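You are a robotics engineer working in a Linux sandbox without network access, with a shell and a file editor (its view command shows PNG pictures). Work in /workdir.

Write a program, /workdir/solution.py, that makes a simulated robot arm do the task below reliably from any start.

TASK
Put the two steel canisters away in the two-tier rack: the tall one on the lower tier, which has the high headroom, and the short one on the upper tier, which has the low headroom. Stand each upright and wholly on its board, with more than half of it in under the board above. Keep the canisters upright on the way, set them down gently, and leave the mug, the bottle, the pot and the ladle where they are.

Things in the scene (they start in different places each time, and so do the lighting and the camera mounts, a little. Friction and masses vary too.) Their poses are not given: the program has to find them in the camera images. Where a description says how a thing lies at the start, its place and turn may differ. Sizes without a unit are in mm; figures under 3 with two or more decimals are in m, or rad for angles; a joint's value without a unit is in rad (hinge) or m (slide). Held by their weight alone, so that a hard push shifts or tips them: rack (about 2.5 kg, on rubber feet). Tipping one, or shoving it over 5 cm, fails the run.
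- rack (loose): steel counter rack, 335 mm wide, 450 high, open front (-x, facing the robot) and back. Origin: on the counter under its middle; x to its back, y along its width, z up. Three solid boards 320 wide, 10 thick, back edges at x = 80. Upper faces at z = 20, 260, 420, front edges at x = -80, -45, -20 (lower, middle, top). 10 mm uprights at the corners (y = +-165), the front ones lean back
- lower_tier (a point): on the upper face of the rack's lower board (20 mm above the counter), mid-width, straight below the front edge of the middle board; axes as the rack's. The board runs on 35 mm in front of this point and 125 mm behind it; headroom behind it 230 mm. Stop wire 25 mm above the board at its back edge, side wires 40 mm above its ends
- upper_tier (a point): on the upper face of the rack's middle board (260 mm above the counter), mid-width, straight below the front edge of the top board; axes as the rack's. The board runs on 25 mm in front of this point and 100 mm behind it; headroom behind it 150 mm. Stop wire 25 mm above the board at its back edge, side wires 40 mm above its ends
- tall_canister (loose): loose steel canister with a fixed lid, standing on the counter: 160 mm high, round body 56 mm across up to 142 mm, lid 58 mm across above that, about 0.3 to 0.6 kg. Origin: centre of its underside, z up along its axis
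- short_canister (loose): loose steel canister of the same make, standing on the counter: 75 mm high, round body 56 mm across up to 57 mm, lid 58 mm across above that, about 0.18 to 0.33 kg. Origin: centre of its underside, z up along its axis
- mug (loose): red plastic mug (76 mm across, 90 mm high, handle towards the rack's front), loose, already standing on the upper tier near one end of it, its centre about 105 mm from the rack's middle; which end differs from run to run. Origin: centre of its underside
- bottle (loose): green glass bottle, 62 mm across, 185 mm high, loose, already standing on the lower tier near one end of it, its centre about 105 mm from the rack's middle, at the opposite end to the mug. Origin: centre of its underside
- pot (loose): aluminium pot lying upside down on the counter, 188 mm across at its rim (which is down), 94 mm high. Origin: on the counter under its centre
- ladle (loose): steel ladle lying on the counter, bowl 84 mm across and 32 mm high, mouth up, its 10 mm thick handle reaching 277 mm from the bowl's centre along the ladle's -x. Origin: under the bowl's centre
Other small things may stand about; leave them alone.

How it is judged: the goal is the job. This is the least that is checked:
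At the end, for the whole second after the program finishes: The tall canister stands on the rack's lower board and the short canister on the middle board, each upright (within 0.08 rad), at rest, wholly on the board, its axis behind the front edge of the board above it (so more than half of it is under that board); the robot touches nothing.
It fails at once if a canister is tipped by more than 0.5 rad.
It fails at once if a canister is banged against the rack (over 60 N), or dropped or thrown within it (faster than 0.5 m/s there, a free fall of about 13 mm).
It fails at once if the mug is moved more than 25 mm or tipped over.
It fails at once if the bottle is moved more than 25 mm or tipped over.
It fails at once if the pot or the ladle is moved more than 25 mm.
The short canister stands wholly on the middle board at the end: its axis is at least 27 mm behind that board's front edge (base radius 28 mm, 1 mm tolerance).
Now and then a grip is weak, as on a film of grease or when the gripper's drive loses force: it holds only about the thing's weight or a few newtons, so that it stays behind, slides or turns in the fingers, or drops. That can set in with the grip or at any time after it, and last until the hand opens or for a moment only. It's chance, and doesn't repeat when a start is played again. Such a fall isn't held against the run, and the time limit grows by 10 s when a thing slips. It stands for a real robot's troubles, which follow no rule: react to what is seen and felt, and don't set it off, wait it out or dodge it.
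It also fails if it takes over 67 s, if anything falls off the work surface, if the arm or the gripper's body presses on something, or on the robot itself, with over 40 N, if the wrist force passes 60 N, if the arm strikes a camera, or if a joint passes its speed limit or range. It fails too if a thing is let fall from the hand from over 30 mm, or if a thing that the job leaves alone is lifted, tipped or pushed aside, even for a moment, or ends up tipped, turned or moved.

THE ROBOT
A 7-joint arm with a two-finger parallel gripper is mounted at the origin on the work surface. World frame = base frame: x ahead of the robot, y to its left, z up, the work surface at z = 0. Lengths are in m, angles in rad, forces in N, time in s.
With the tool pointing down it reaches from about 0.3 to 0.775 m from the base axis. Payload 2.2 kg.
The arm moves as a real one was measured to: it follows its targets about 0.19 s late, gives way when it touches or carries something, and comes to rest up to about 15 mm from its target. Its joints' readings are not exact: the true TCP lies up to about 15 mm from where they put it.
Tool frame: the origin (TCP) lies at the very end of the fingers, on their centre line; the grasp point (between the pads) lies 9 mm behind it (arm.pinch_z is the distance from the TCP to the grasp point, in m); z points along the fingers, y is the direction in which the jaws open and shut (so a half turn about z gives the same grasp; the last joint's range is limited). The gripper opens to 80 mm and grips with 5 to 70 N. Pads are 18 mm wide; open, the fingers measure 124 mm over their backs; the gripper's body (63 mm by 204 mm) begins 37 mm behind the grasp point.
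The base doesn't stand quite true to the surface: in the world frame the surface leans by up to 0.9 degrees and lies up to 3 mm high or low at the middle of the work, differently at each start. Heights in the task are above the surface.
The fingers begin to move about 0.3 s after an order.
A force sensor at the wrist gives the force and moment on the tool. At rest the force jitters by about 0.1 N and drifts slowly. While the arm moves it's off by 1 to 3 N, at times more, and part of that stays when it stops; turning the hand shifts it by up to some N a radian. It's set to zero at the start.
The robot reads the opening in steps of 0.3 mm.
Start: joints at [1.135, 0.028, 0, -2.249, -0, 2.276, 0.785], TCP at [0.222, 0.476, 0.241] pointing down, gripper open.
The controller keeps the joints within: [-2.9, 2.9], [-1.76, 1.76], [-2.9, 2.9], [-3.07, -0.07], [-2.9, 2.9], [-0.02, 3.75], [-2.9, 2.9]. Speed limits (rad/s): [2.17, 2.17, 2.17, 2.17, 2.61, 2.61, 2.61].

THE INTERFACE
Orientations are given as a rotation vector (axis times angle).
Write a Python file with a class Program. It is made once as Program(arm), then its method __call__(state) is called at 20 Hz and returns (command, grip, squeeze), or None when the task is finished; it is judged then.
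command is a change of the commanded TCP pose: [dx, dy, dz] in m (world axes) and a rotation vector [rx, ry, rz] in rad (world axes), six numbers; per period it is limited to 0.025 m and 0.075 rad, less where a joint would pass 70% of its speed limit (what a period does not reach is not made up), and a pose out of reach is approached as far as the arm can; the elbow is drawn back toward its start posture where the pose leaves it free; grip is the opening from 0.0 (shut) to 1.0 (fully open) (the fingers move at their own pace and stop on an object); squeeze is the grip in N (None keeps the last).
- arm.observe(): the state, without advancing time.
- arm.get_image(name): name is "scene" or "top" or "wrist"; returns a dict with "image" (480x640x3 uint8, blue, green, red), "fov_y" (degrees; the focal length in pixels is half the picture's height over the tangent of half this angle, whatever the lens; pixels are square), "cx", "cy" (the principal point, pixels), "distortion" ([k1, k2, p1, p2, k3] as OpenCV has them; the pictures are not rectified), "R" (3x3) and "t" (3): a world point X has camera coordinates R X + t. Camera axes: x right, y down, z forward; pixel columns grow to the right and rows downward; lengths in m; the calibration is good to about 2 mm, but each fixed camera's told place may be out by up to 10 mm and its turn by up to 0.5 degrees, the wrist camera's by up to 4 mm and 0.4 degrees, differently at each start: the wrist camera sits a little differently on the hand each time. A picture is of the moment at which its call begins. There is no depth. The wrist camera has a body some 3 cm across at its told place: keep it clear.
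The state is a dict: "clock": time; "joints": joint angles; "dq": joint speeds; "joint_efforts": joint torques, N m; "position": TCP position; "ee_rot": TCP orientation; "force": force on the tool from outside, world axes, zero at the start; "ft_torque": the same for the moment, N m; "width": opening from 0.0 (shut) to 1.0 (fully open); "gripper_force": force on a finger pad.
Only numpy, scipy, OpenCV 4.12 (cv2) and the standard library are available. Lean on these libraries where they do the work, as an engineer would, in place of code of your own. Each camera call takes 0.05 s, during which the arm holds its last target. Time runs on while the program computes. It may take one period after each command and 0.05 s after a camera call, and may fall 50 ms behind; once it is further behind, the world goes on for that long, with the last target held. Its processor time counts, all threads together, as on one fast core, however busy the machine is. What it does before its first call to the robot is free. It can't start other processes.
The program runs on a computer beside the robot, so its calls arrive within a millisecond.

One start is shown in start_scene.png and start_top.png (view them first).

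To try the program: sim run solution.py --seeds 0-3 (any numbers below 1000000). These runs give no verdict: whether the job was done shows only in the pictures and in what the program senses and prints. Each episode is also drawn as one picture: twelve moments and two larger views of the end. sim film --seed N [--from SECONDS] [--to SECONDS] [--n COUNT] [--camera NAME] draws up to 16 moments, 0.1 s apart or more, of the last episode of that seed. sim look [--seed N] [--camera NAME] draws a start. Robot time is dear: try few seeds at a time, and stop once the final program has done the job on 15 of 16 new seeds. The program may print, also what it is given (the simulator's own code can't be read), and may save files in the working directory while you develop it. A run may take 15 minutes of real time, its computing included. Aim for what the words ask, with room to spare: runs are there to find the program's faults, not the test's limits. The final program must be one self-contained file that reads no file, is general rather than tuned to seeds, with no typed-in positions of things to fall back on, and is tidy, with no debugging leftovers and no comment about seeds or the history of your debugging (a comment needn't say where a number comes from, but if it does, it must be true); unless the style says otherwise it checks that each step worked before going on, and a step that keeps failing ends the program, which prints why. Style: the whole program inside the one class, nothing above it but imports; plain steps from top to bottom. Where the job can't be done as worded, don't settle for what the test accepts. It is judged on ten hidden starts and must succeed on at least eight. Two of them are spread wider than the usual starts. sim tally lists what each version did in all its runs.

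```bash
cd /workdir; ls -la; sim --help; nproc; python3 -c "import scipy,cv2;print(scipy.__version__,cv2.__version__)"
```

View /workdir/start_scene.png

View /workdir/start_top.png

```text
total 828
drwxr-xr-x  3 agent agent   4096 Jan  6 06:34 .
drwxr-xr-x 23 root  root    4096 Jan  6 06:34 ..
drwxr-xr-x  2 agent agent   4096 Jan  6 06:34 pics
-rw-r--r--  1 agent agent 438999 Jan  1  1970 start_scene.png
-rw-r--r--  1 agent agent 390359 Jan  1  1970 start_top.png
usage: sim [-h] {run,look,film,tally} ...

positional arguments:
  {run,look,film,tally}

options:
  -h, --help            show this help message and exit
4
1.16.1 4.12.0
```

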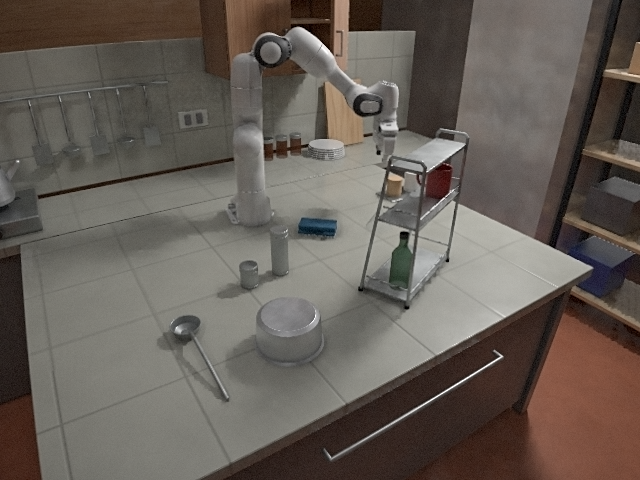

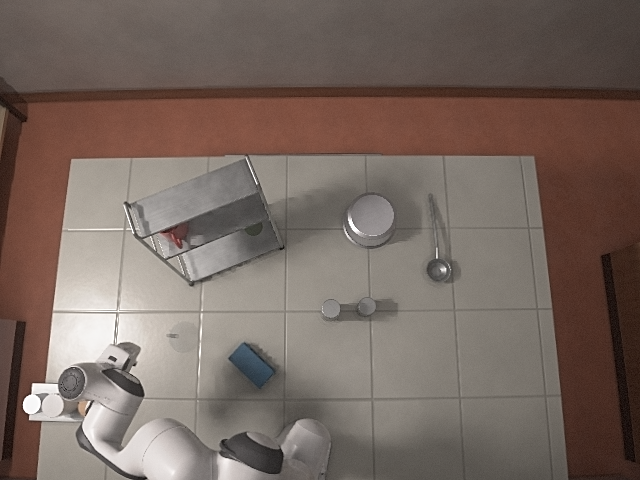

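```bash
cd /workdir; sim run -h; sim look -h; sim film -h; for s in 0 1 2 3 4 5; do sim look --seed $s; done; ls pics
```

```text
usage: sim run [-h] [--seeds SEEDS] [--film] program

positional arguments:
  program

options:
  -h, --help     show this help message and exit
  --seeds SEEDS
  --film
usage: sim look [-h] [--seed SEED] [--camera CAMERA]

options:
  -h, --help       show this help message and exit
  --seed SEED
  --camera CAMERA
usage: sim film [-h] [--seed SEED] [--from START] [--to STOP] [--n N]
                [--camera CAMERA]

options:
  -h, --help       show this help message and exit
  --seed SEED
  --from START
  --to STOP
  --n N
  --camera CAMERA
picture: /workdir/pics/look_1.png
picture: /workdir/pics/look_2.png
picture: /workdir/pics/look_3.png
picture: /workdir/pics/look_4.png
picture: /workdir/pics/look_5.png
picture: /workdir/pics/look_6.png
look_1.png
look_2.png
look_3.png
look_4.png
look_5.png
look_6.png
```

```bash
cd /workdir; for s in 0 1 2 3 4 5; do sim look --seed $s --camera top; done; sim look --seed 0 --camera wrist; python3 -c "
import cv2,numpy as np
im=[cv2.imread(f'pics/look_{i}.png') for i in range(1,14)]
print([i.shape for i in im])
cv2.imwrite('a.png',np.vstack([np.hstack(im[0:3]),np.hstack(im[3:6])]))
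cv2.imwrite('b.png',np.vstack([np.hstack(im[6:9]),np.hstack(im[9:12])]))
"
```

```text
picture: /workdir/pics/look_7.png
picture: /workdir/pics/look_8.png
picture: /workdir/pics/look_9.png
picture: /workdir/pics/look_10.png
picture: /workdir/pics/look_11.png
picture: /workdir/pics/look_12.png
picture: /workdir/pics/look_13.png
[(480, 640, 3), (480, 640, 3), (480, 640, 3), (480, 640, 3), (480, 640, 3), (480, 640, 3), (480, 640, 3), (480, 640, 3), (480, 640, 3), (480, 640, 3), (480, 640, 3), (480, 640, 3), (480, 640, 3)]
```

View /workdir/a.png

View /workdir/b.png

View /workdir/pics/look_13.png

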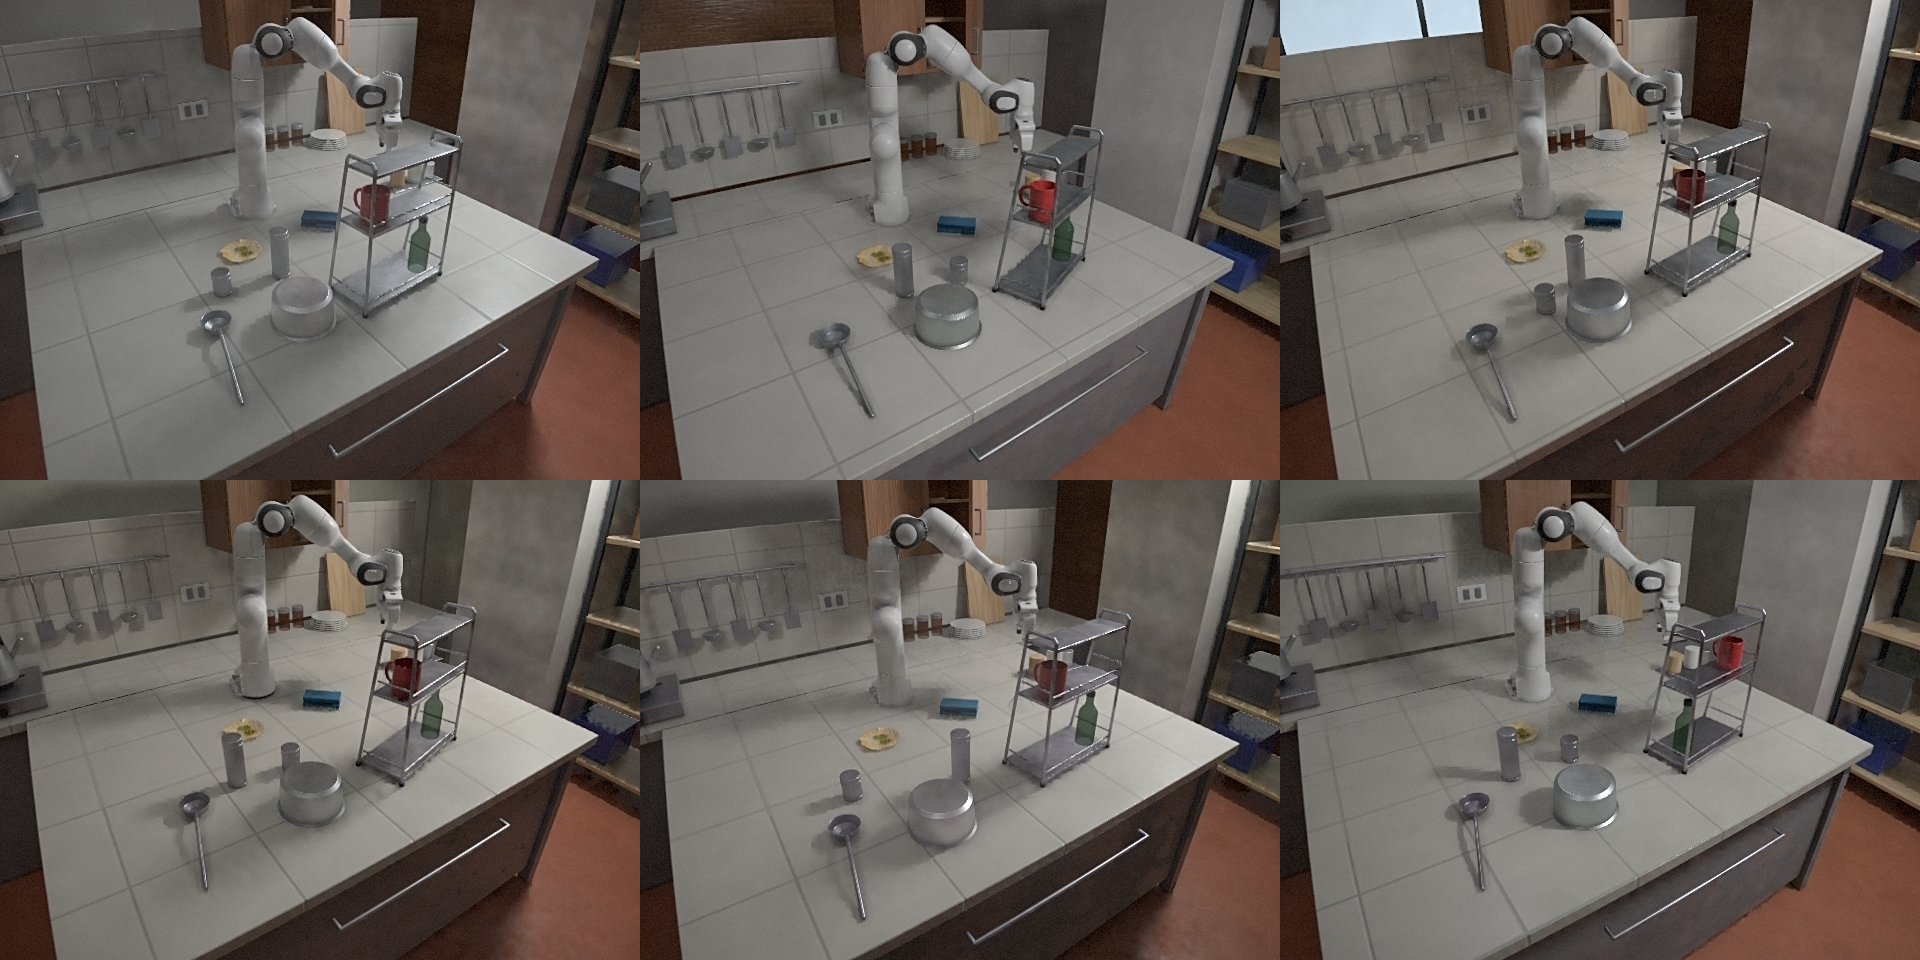

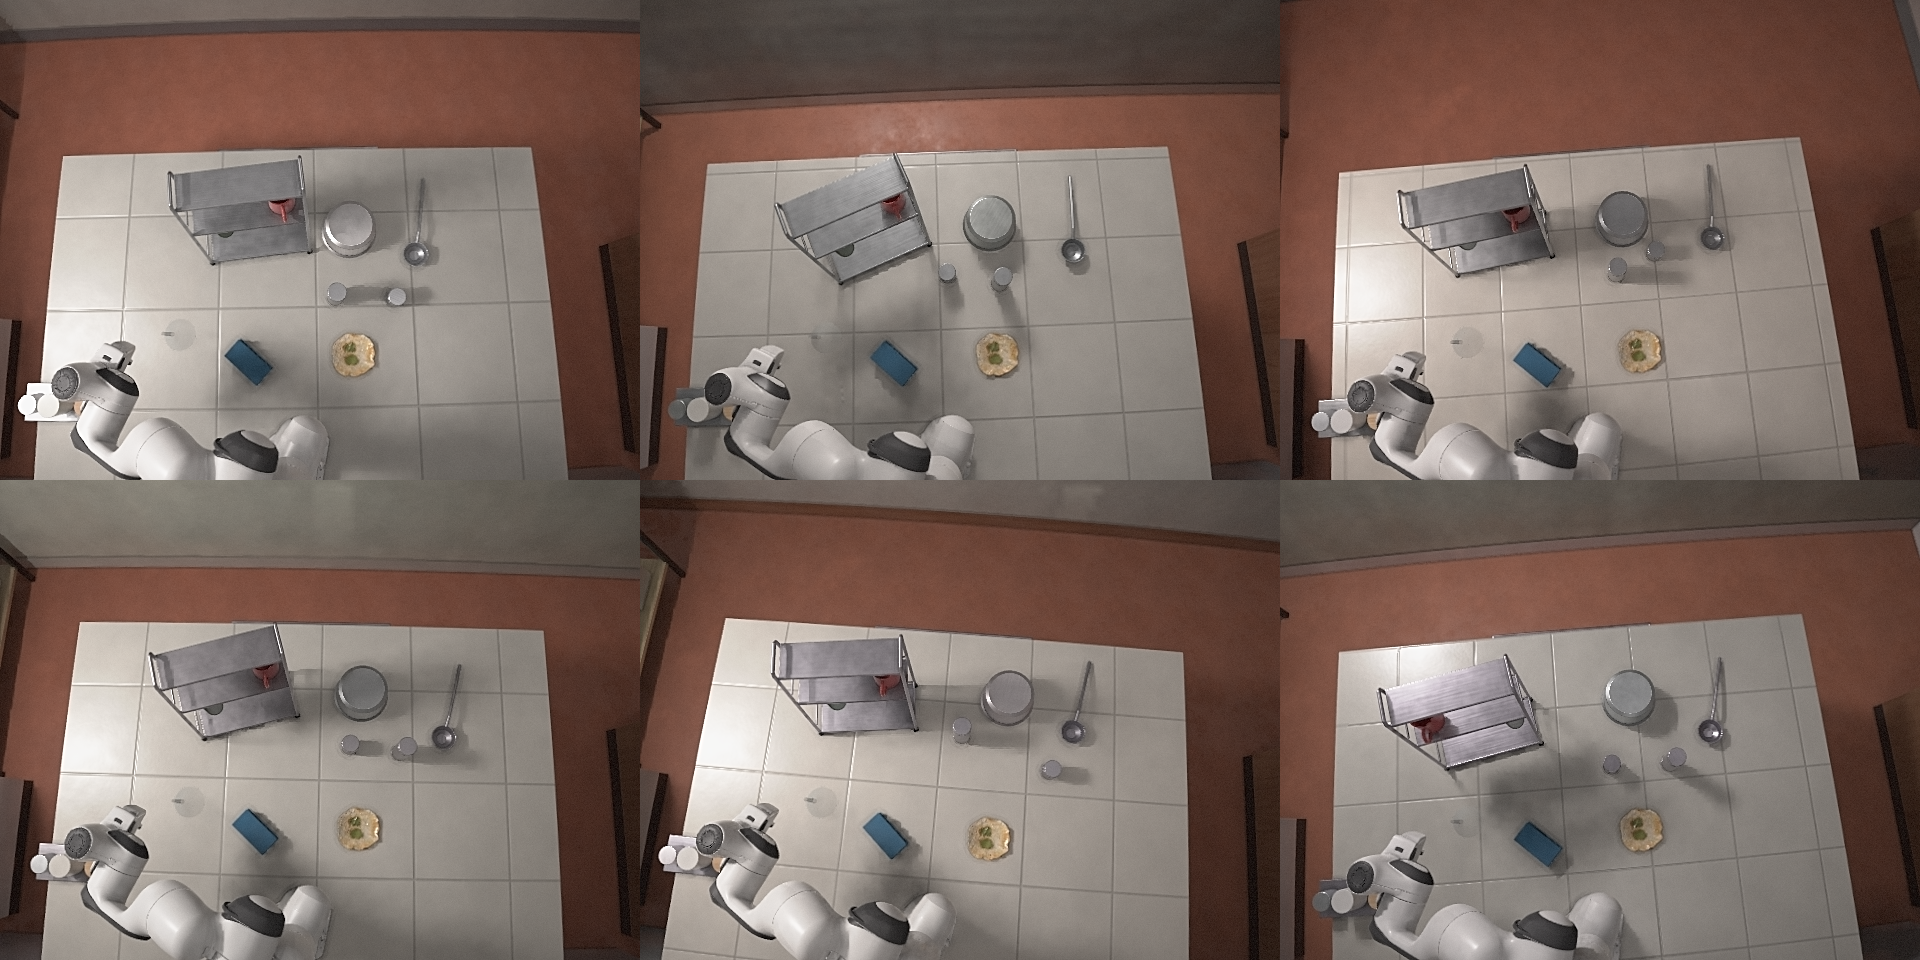

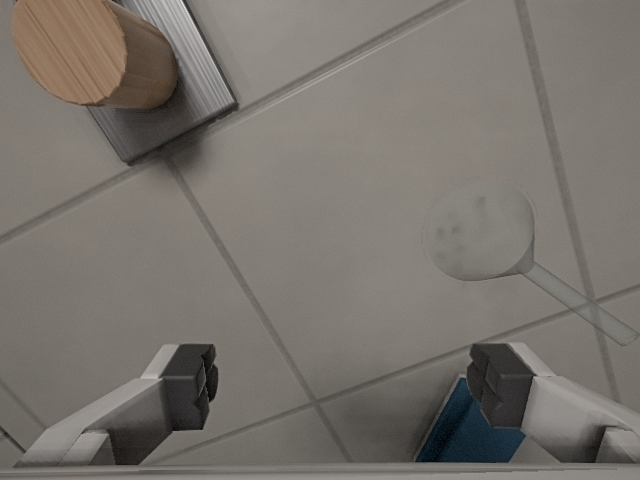

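```bash
cd /workdir; mkdir -p d; cat > probe.py <<'E'
import numpy as np, pickle, os, glob
class Program:
    def __init__(s, arm):
        s.arm=arm
    def __call__(s, st):
        d={n:s.arm.get_image(n) for n in ('top','scene','wrist')}
        d['st']=st
        n=len(glob.glob('/workdir/d/p*.pkl'))
        pickle.dump(d,open('/workdir/d/p%02d.pkl'%n,'wb'))
        if n==0:
          print(st, s.arm.pinch_z, dir(s.arm))
          for k in ('top','scene','wrist'):
            print(k,{a:b for a,b in d[k].items() if a!='image'}, -np.array(d[k]['R']).T@d[k]['t'])
        return None
E
time sim run probe.py --seeds 0-0; ls d pics
```

```text
seed 0: ran (1.45 s)
  peaks (forces smoothed over 0.04 s; joint_speed as a share of its limit): {'wrist_N': 0.05, 'joint_speed': 0.0}
  printed:
    {'clock': 0.0, 'joints': array([ 1.13489651e+00,  2.66709120e-02, -1.13011479e-03, -2.24811269e+00,
            4.62620211e-08,  2.27646147e+00,  7.85406311e-01]), 'dq': array([-0.00285565, -0.00152173, -0.00244841, -0.00087791,  0.00124615,
            0.00428532,  0.00045867]), 'joint_efforts': array([  0.03640275, -29.05116544,   0.13612894,  20.58630747,
             0.46391866,   2.19029627,  -0.05248927]), 'position': array([0.22236755, 0.47599552, 0.24197388]), 'ee_rot': array([-2.64944914e+00, -1.68656974e+00, -2.24811232e-03]), 'force': array([0., 0., 0.]), 'ft_torque': array([-0.00190081, -0.00122952, -0.00285913]), 'gripper_force': 0.0, 'width': 0.9994285714285716} 0.0088 ['PlanningError', '__class__', '__delattr__', '__dict__', '__dir__', '__doc__', '__eq__', '__format__', '__ge__', '__getattribute__', '__getstate__', '__gt__', '__hash__', '__init__', '__init_subclass__', '__le__', '__lt__', '__module__', '__ne__', '__new__', '__reduce__', '__reduce_ex__', '__repr__', '__setattr__', '__sizeof__', '__str__', '__subclasshook__', '__weakref__', 'get_image', 'observe', 'pinch_z']
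    top {'fov_y': 55.10181600073408, 'cx': 318.4133656641441, 'cy': 243.51187470140155, 'distortion': array([-0.06329441,  0.        ,  0.        ,  0.        ,  0.        ]), 'R': array([[-0.02497306, -0.99962936, -0.01083948],
           [-0.9777477 ,  0.02668273, -0.20808043],
           [ 0.20829253,  0.00540187, -0.97805165]]), 't': array([-0.05678704,  0.62415963,  1.43358608])} [ 0.31024721 -0.08116431  1.5313811 ]
    scene {'fov_y': 57.05608291098148, 'cx': 322.48151359746595, 'cy': 245.93926462465745, 'distortion': array([-0.08588871,  0.        ,  0.        ,  0.        ,  0.        ]), 'R': array([[ 0.549874  ,  0.83517026,  0.01136722],
           [ 0.4291334 , -0.27081221, -0.86168745],
           [-0.71657736,  0.47869758, -0.50731205]]), 't': array([-0.27672659, -0.12032423,  1.79637561])} [ 1.49104199 -0.66139211  0.81078673]
    wrist {'fov_y': 70.48791736297106, 'cx': 315.8783592226638, 'cy': 241.37952628151754, 'distortion': array([0.01403243, 0.        , 0.        , 0.        , 0.        ]), 'R': array([[ 9.05895804e-01, -4.23500640e-01, -1.31444698e-05],
           [-4.01419259e-01, -8.58672162e-01,  3.18660787e-01],
           [-1.34964334e-01, -2.88668193e-01, -9.47868822e-01]]), 't': array([0.00668658, 0.45669232, 0.5064487 ])} [0.24562026 0.54117639 0.33451708]
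1 run
d:
p00.pkl

pics:
look_1.png
look_10.png
look_11.png
look_12.png
look_13.png
look_2.png
look_3.png
look_4.png
look_5.png
look_6.png
look_7.png
look_8.png
look_9.png

real	0m2.693s
user	0m0.029s
sys	0m0.004s
```

```bash
cd /workdir; sim run probe.py --seeds 1-7 | grep -c ran; cat > kin.py <<'E'
import numpy as np
from scipy.spatial.transform import Rotation as Ro
DH=[(0,.333,0),(0,0,-np.pi/2),(0,.316,np.pi/2),(.0825,0,np.pi/2),(-.0825,.384,-np.pi/2),(0,0,np.pi/2),(.088,0,np.pi/2)]
Q0=np.array([1.135,.028,0,-2.249,0,2.276,.785])
LO=np.array([-2.9,-1.76,-2.9,-3.07,-2.9,-.02,-2.9]);HI=np.array([2.9,1.76,2.9,-.07,2.9,3.75,2.9])
def fk(q,L=.107+.1122):
    T=np.eye(4);F=[]
    for (a,d,al),t in zip(DH,q):
        ca,sa,c,s=np.cos(al),np.sin(al),np.cos(t),np.sin(t)
        T=T@np.array([[c,-s,0,a],[s*ca,c*ca,-sa,-sa*d],[s*sa,c*sa,ca,ca*d],[0,0,0,1]]);F.append(T)
    E=np.eye(4);E[:3,:3]=Ro.from_euler('z',-np.pi/4).as_matrix();E[2,3]=L
    return T@E,F
def jac(T,F):
    return np.array([np.r_[np.cross(f[:3,2],T[:3,3]-f[:3,3]),f[:3,2]] for f in F]).T
def ik(p,R,q,qr=Q0,n=150):
    q=q.copy()
    for i in range(n):
        T,F=fk(q);J=jac(T,F)
        e=np.r_[p-T[:3,3],Ro.from_matrix(R@T[:3,:3].T).as_rotvec()]
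        P=np.linalg.pinv(J)
        dq=P@e+(np.eye(7)-P@J)@(qr-q)*.1
        q=np.clip(q+dq*min(1,.2/np.abs(dq).max()),LO,HI)
    return q,np.linalg.norm(e)
def ori(yaw,th,flip=True):
    z=np.array([np.cos(yaw)*np.cos(th),np.sin(yaw)*np.cos(th),-np.sin(th)])
    y=np.array([np.sin(yaw),-np.cos(yaw),0])*(-1 if flip else 1)
    return np.c_[np.cross(y,z),y,z]
E
python3 -c "
from kin import *
import pickle,cv2
np.set_printoptions(precision=4,suppress=True,linewidth=150)
for i in range(8):
  d=pickle.load(open('d/p%02d.pkl'%i,'rb'));s=d['st'];T,F=fk(s['joints'])
  R=Ro.from_rotvec(s['ee_rot']).as_matrix();w=d['wrist']
  print(T[:3,3]-s['position'],Ro.from_matrix(R.T@T[:3,:3]).as_rotvec(),R.T@(-w['R'].T@w['t']-s['position']),Ro.from_matrix(R.T@w['R'].T).as_euler('ZYX',degrees=True),w['fov_y'],s['position'])
d=pickle.load(open('d/p00.pkl','rb'))
cv2.imwrite('a.png',np.hstack([cv2.resize(d['top']['image'][130:330,150:450],None,fx=3.2,fy=3.2,interpolation=cv2.INTER_CUBIC),cv2.resize(d['scene']['image'][125:325,180:480],None,fx=3.2,fy=3.2,interpolation=cv2.INTER_CUBIC)]))
c=d['top']
def bp(u,v,z):
  f=240/np.tan(np.radians(c['fov_y']/2));r=c['R'].T@[(u-c['cx'])/f,(v-c['cy'])/f,1];o=-c['R'].T@c['t'];return o+r*(z-o[2])/r[2]
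for a in [(212,263,0),(310,252,0),(336,292,.16),(397,296,.075),(350,228,.09),(248,361,.03),(354,354,0)]: print(bp(*a))
for th in (30,35,40,45,50):
  for p,yaw in [((.48,-.12,.063),-.25),((.48,-.12,.063),.4),((.48,-.12,.063),-.9),((.48,-.12,.148),-.25),((.55,0,.063),0),((.66,.2,.17),.1),((.66,.2,.17),.5),((.54,.19,.17),.1),((.68,.2,.33),.1),((.68,.2,.33),.5)]:
    q,e=ik(np.array(p),ori(yaw,np.radians(th)),np.array([0,.3,0,-2.3,0,3,-2.3]))
    print(th,p,yaw,q.round(2),round(e,3),fk(q)[1][5][:3,3])
"
```

View /workdir/a.png

```text
7
[ 0. -0.  0.] [-0. -0. -0.] [ 0.0691 -0.0065 -0.0924] [ 90.0153  -0.0025 -18.6781] 70.48791736297106 [0.2224 0.476  0.242 ]
[ 0. -0. -0.] [-0.  0. -0.] [ 0.0691 -0.0065 -0.0924] [ 90.0161  -0.0026 -18.6787] 70.48791736297106 [0.2224 0.476  0.242 ]
[ 0. -0.  0.] [-0. -0. -0.] [ 0.069  -0.0065 -0.0924] [ 90.016   -0.0024 -18.6785] 70.48791736297106 [0.2224 0.476  0.242 ]
[ 0. -0. -0.] [-0. -0. -0.] [ 0.0691 -0.0065 -0.0924] [ 90.0157  -0.0024 -18.6783] 70.48791736297106 [0.2224 0.476  0.242 ]
[ 0. -0. -0.] [-0. -0. -0.] [ 0.0691 -0.0065 -0.0924] [ 90.0152  -0.0022 -18.6784] 70.48791736297106 [0.2224 0.476  0.242 ]
[ 0. -0. -0.] [-0. -0. -0.] [ 0.0691 -0.0065 -0.0924] [ 90.0161  -0.0024 -18.6779] 70.48791736297106 [0.2224 0.476  0.242 ]
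[ 0. -0.  0.] [-0.  0. -0.] [ 0.0691 -0.0065 -0.0924] [ 90.0156  -0.0027 -18.6788] 70.48791736297106 [0.2224 0.476  0.242 ]
[ 0. -0.  0.] [-0.  0. -0.] [ 0.0691 -0.0065 -0.0924] [ 90.0154  -0.0024 -18.6776] 70.48791736297106 [0.2224 0.476  0.242 ]
[0.5788 0.2887 0.    ]
[ 0.6077 -0.0435  0.    ]
[ 0.4532 -0.1223  0.16  ]
[ 0.4444 -0.3167  0.075 ]
[ 0.6656 -0.1763  0.09  ]
[0.2554 0.1598 0.03  ]
[ 0.2679 -0.1787  0.    ]
30 (0.48, -0.12, 0.063) -0.25 [ 1.2   1.7  -1.12 -2.84 -0.06  3.75 -0.72] 0.856 [ 0.2141 -0.1284  0.217 ]
30 (0.48, -0.12, 0.063) 0.4 [-0.63  0.77 -0.1  -2.49 -1.07  3.75 -2.43] 0.566 [ 0.2337 -0.2174  0.1139]
30 (0.48, -0.12, 0.063) -0.9 [ 1.35  1.44 -1.17 -2.65 -0.29  3.58 -0.37] 0.0 [ 0.31   -0.0353  0.2033]
30 (0.48, -0.12, 0.148) -0.25 [ 0.97  0.97 -1.24 -2.9  -0.3   3.75 -1.4 ] 0.706 [ 0.2098 -0.1219  0.2435]
30 (0.55, 0, 0.063) 0 [ 1.24  1.55 -1.16 -2.64 -0.14  3.75 -0.9 ] 0.761 [ 0.3008 -0.0804  0.1963]
30 (0.66, 0.2, 0.17) 0.1 [ 1.27  1.13 -1.21 -2.14 -0.43  3.75 -1.  ] 0.111 [0.4692 0.0941 0.2639]
30 (0.66, 0.2, 0.17) 0.5 [ 0.79  0.82 -0.78 -2.09 -0.64  3.75 -1.57] 0.334 [0.4868 0.0326 0.2307]
30 (0.54, 0.19, 0.17) 0.1 [ 1.61  1.14 -1.32 -2.58 -0.32  3.75 -1.02] 0.269 [0.3428 0.0825 0.2657]
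30 (0.68, 0.2, 0.33) 0.1 [ 1.27  0.64 -1.28 -2.04 -0.92  3.55 -0.95] 0.0 [0.4927 0.0939 0.4273]
30 (0.68, 0.2, 0.33) 0.5 [ 0.6   0.44 -0.63 -1.92 -1.16  3.73 -1.27] 0.0 [0.5329 0.0308 0.4043]
35 (0.48, -0.12, 0.063) -0.25 [ 0.97  1.3  -1.1  -2.81 -0.22  3.75 -1.14] 0.772 [ 0.2203 -0.1314  0.2033]
35 (0.48, -0.12, 0.063) 0.4 [-0.49  0.72 -0.21 -2.49 -1.06  3.75 -2.33] 0.513 [ 0.2461 -0.2211  0.1323]
35 (0.48, -0.12, 0.063) -0.9 [ 1.27  1.32 -1.18 -2.64 -0.35  3.59 -0.44] 0.0 [ 0.314  -0.0442  0.213 ]
35 (0.48, -0.12, 0.148) -0.25 [ 0.9   0.82 -1.22 -2.84 -0.4   3.75 -1.5 ] 0.553 [ 0.2302 -0.1255  0.2455]
35 (0.55, 0, 0.063) 0 [ 1.07  1.25 -1.09 -2.59 -0.28  3.75 -1.19] 0.647 [ 0.3129 -0.0791  0.1872]
35 (0.66, 0.2, 0.17) 0.1 [ 1.21  0.99 -1.15 -2.12 -0.58  3.75 -1.02] 0.012 [0.4783 0.0957 0.2791]
35 (0.66, 0.2, 0.17) 0.5 [ 0.73  0.76 -0.73 -2.04 -0.78  3.75 -1.51] 0.196 [0.5018 0.0375 0.2498]
35 (0.54, 0.19, 0.17) 0.1 [ 1.56  0.99 -1.31 -2.55 -0.44  3.75 -1.08] 0.171 [0.3524 0.0858 0.2763]
35 (0.68, 0.2, 0.33) 0.1 [ 0.64  0.3  -0.51 -1.92 -1.51  3.19 -0.7 ] 0.0 [0.5144 0.0953 0.4619]
35 (0.68, 0.2, 0.33) 0.5 [-0.57  0.44  0.75 -1.98 -1.21  3.27 -1.61] 0.0 [0.5187 0.0436 0.4029]
40 (0.48, -0.12, 0.063) -0.25 [ 0.82  1.08 -1.06 -2.75 -0.34  3.75 -1.34] 0.63 [ 0.2378 -0.1342  0.197 ]
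40 (0.48, -0.12, 0.063) 0.4 [-0.37  0.69 -0.3  -2.48 -1.07  3.75 -2.24] 0.442 [ 0.2612 -0.2239  0.1493]
40 (0.48, -0.12, 0.063) -0.9 [ 1.2   1.2  -1.19 -2.63 -0.43  3.59 -0.5 ] 0.0 [ 0.3194 -0.0534  0.2229]
40 (0.48, -0.12, 0.148) -0.25 [ 0.85  0.72 -1.21 -2.79 -0.5   3.75 -1.53] 0.399 [ 0.2498 -0.1296  0.2534]
40 (0.55, 0, 0.063) 0 [ 0.95  1.08 -1.02 -2.54 -0.39  3.75 -1.34] 0.505 [ 0.3304 -0.0763  0.1862]
40 (0.66, 0.2, 0.17) 0.1 [ 1.13  0.86 -1.07 -2.08 -0.77  3.65 -0.99] 0.0 [0.4903 0.0963 0.2975]
40 (0.66, 0.2, 0.17) 0.5 [ 0.67  0.71 -0.67 -1.98 -0.97  3.75 -1.39] 0.067 [0.5189 0.0402 0.2729]
40 (0.54, 0.19, 0.17) 0.1 [ 1.52  0.86 -1.3  -2.52 -0.57  3.75 -1.09] 0.062 [0.3638 0.0879 0.2906]
40 (0.68, 0.2, 0.33) 0.1 [ 0.43  0.25 -0.25 -2.01 -1.01  3.11 -1.25] 0.0 [0.4958 0.1023 0.4409]
40 (0.68, 0.2, 0.33) 0.5 [-0.73  0.48  0.98 -2.02 -0.95  3.11 -1.91] 0.0 [0.5062 0.0616 0.4102]
45 (0.48, -0.12, 0.063) -0.25 [ 0.73  0.95 -1.02 -2.7  -0.44  3.75 -1.43] 0.481 [ 0.2576 -0.1374  0.1982]
45 (0.48, -0.12, 0.063) 0.4 [-0.27  0.66 -0.38 -2.46 -1.11  3.75 -2.14] 0.359 [ 0.2782 -0.2263  0.1658]
45 (0.48, -0.12, 0.063) -0.9 [ 1.13  1.07 -1.2  -2.62 -0.53  3.57 -0.54] 0.0 [ 0.3262 -0.0635  0.2332]
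45 (0.48, -0.12, 0.148) -0.25 [ 0.83  0.64 -1.22 -2.74 -0.61  3.75 -1.51] 0.248 [ 0.2679 -0.1349  0.2657]
45 (0.55, 0, 0.063) 0 [ 0.87  0.96 -0.98 -2.5  -0.5   3.75 -1.39] 0.361 [ 0.3488 -0.0743  0.192 ]
45 (0.66, 0.2, 0.17) 0.1 [ 0.97  0.71 -0.91 -2.01 -1.05  3.49 -0.87] 0.0 [0.5091 0.0968 0.3195]
45 (0.66, 0.2, 0.17) 0.5 [ 0.56  0.66 -0.56 -1.9  -1.26  3.68 -1.18] 0.0 [0.5417 0.0429 0.3009]
45 (0.54, 0.19, 0.17) 0.1 [ 1.48  0.73 -1.28 -2.48 -0.74  3.69 -1.06] 0.0 [0.3774 0.0886 0.308 ]
45 (0.68, 0.2, 0.33) 0.1 [ 0.3   0.23 -0.07 -2.03 -0.68  3.01 -1.57] 0.0 [0.4883 0.1182 0.441 ]
45 (0.68, 0.2, 0.33) 0.5 [-0.77  0.49  1.05 -2.01 -0.78  2.98 -2.06] 0.0 [0.5038 0.0749 0.4254]
50 (0.48, -0.12, 0.063) -0.25 [ 0.66  0.86 -0.99 -2.65 -0.56  3.75 -1.44] 0.334 [ 0.2773 -0.1417  0.2049]
50 (0.48, -0.12, 0.063) 0.4 [-0.18  0.64 -0.44 -2.43 -1.17  3.75 -2.03] 0.268 [ 0.2969 -0.2287  0.1823]
50 (0.48, -0.12, 0.063) -0.9 [ 1.05  0.95 -1.19 -2.59 -0.65  3.52 -0.56] 0.0 [ 0.3348 -0.0749  0.2438]
50 (0.48, -0.12, 0.148) -0.25 [ 0.82  0.56 -1.24 -2.69 -0.77  3.75 -1.44] 0.102 [ 0.2854 -0.1425  0.2821]
50 (0.55, 0, 0.063) 0 [ 0.8   0.87 -0.94 -2.45 -0.63  3.75 -1.38] 0.219 [ 0.3674 -0.0739  0.2027]
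50 (0.66, 0.2, 0.17) 0.1 [ 0.45  0.5  -0.29 -1.98 -1.22  3.19 -0.98] 0.0 [0.5158 0.0987 0.3272]
50 (0.66, 0.2, 0.17) 0.5 [-0.28  0.59  0.45 -2.   -1.13  3.21 -1.69] 0.0 [0.5161 0.0592 0.2935]
50 (0.54, 0.19, 0.17) 0.1 [ 1.39  0.57 -1.22 -2.43 -0.96  3.54 -0.99] 0.0 [0.3949 0.0888 0.3265]
50 (0.68, 0.2, 0.33) 0.1 [ 0.27  0.23 -0.   -2.   -0.46  2.9  -1.78] 0.0 [0.4882 0.1328 0.4504]
50 (0.68, 0.2, 0.33) 0.5 [-0.73  0.45  1.04 -1.99 -0.59  2.87 -2.21] 0.0 [0.5038 0.0894 0.4419]
```

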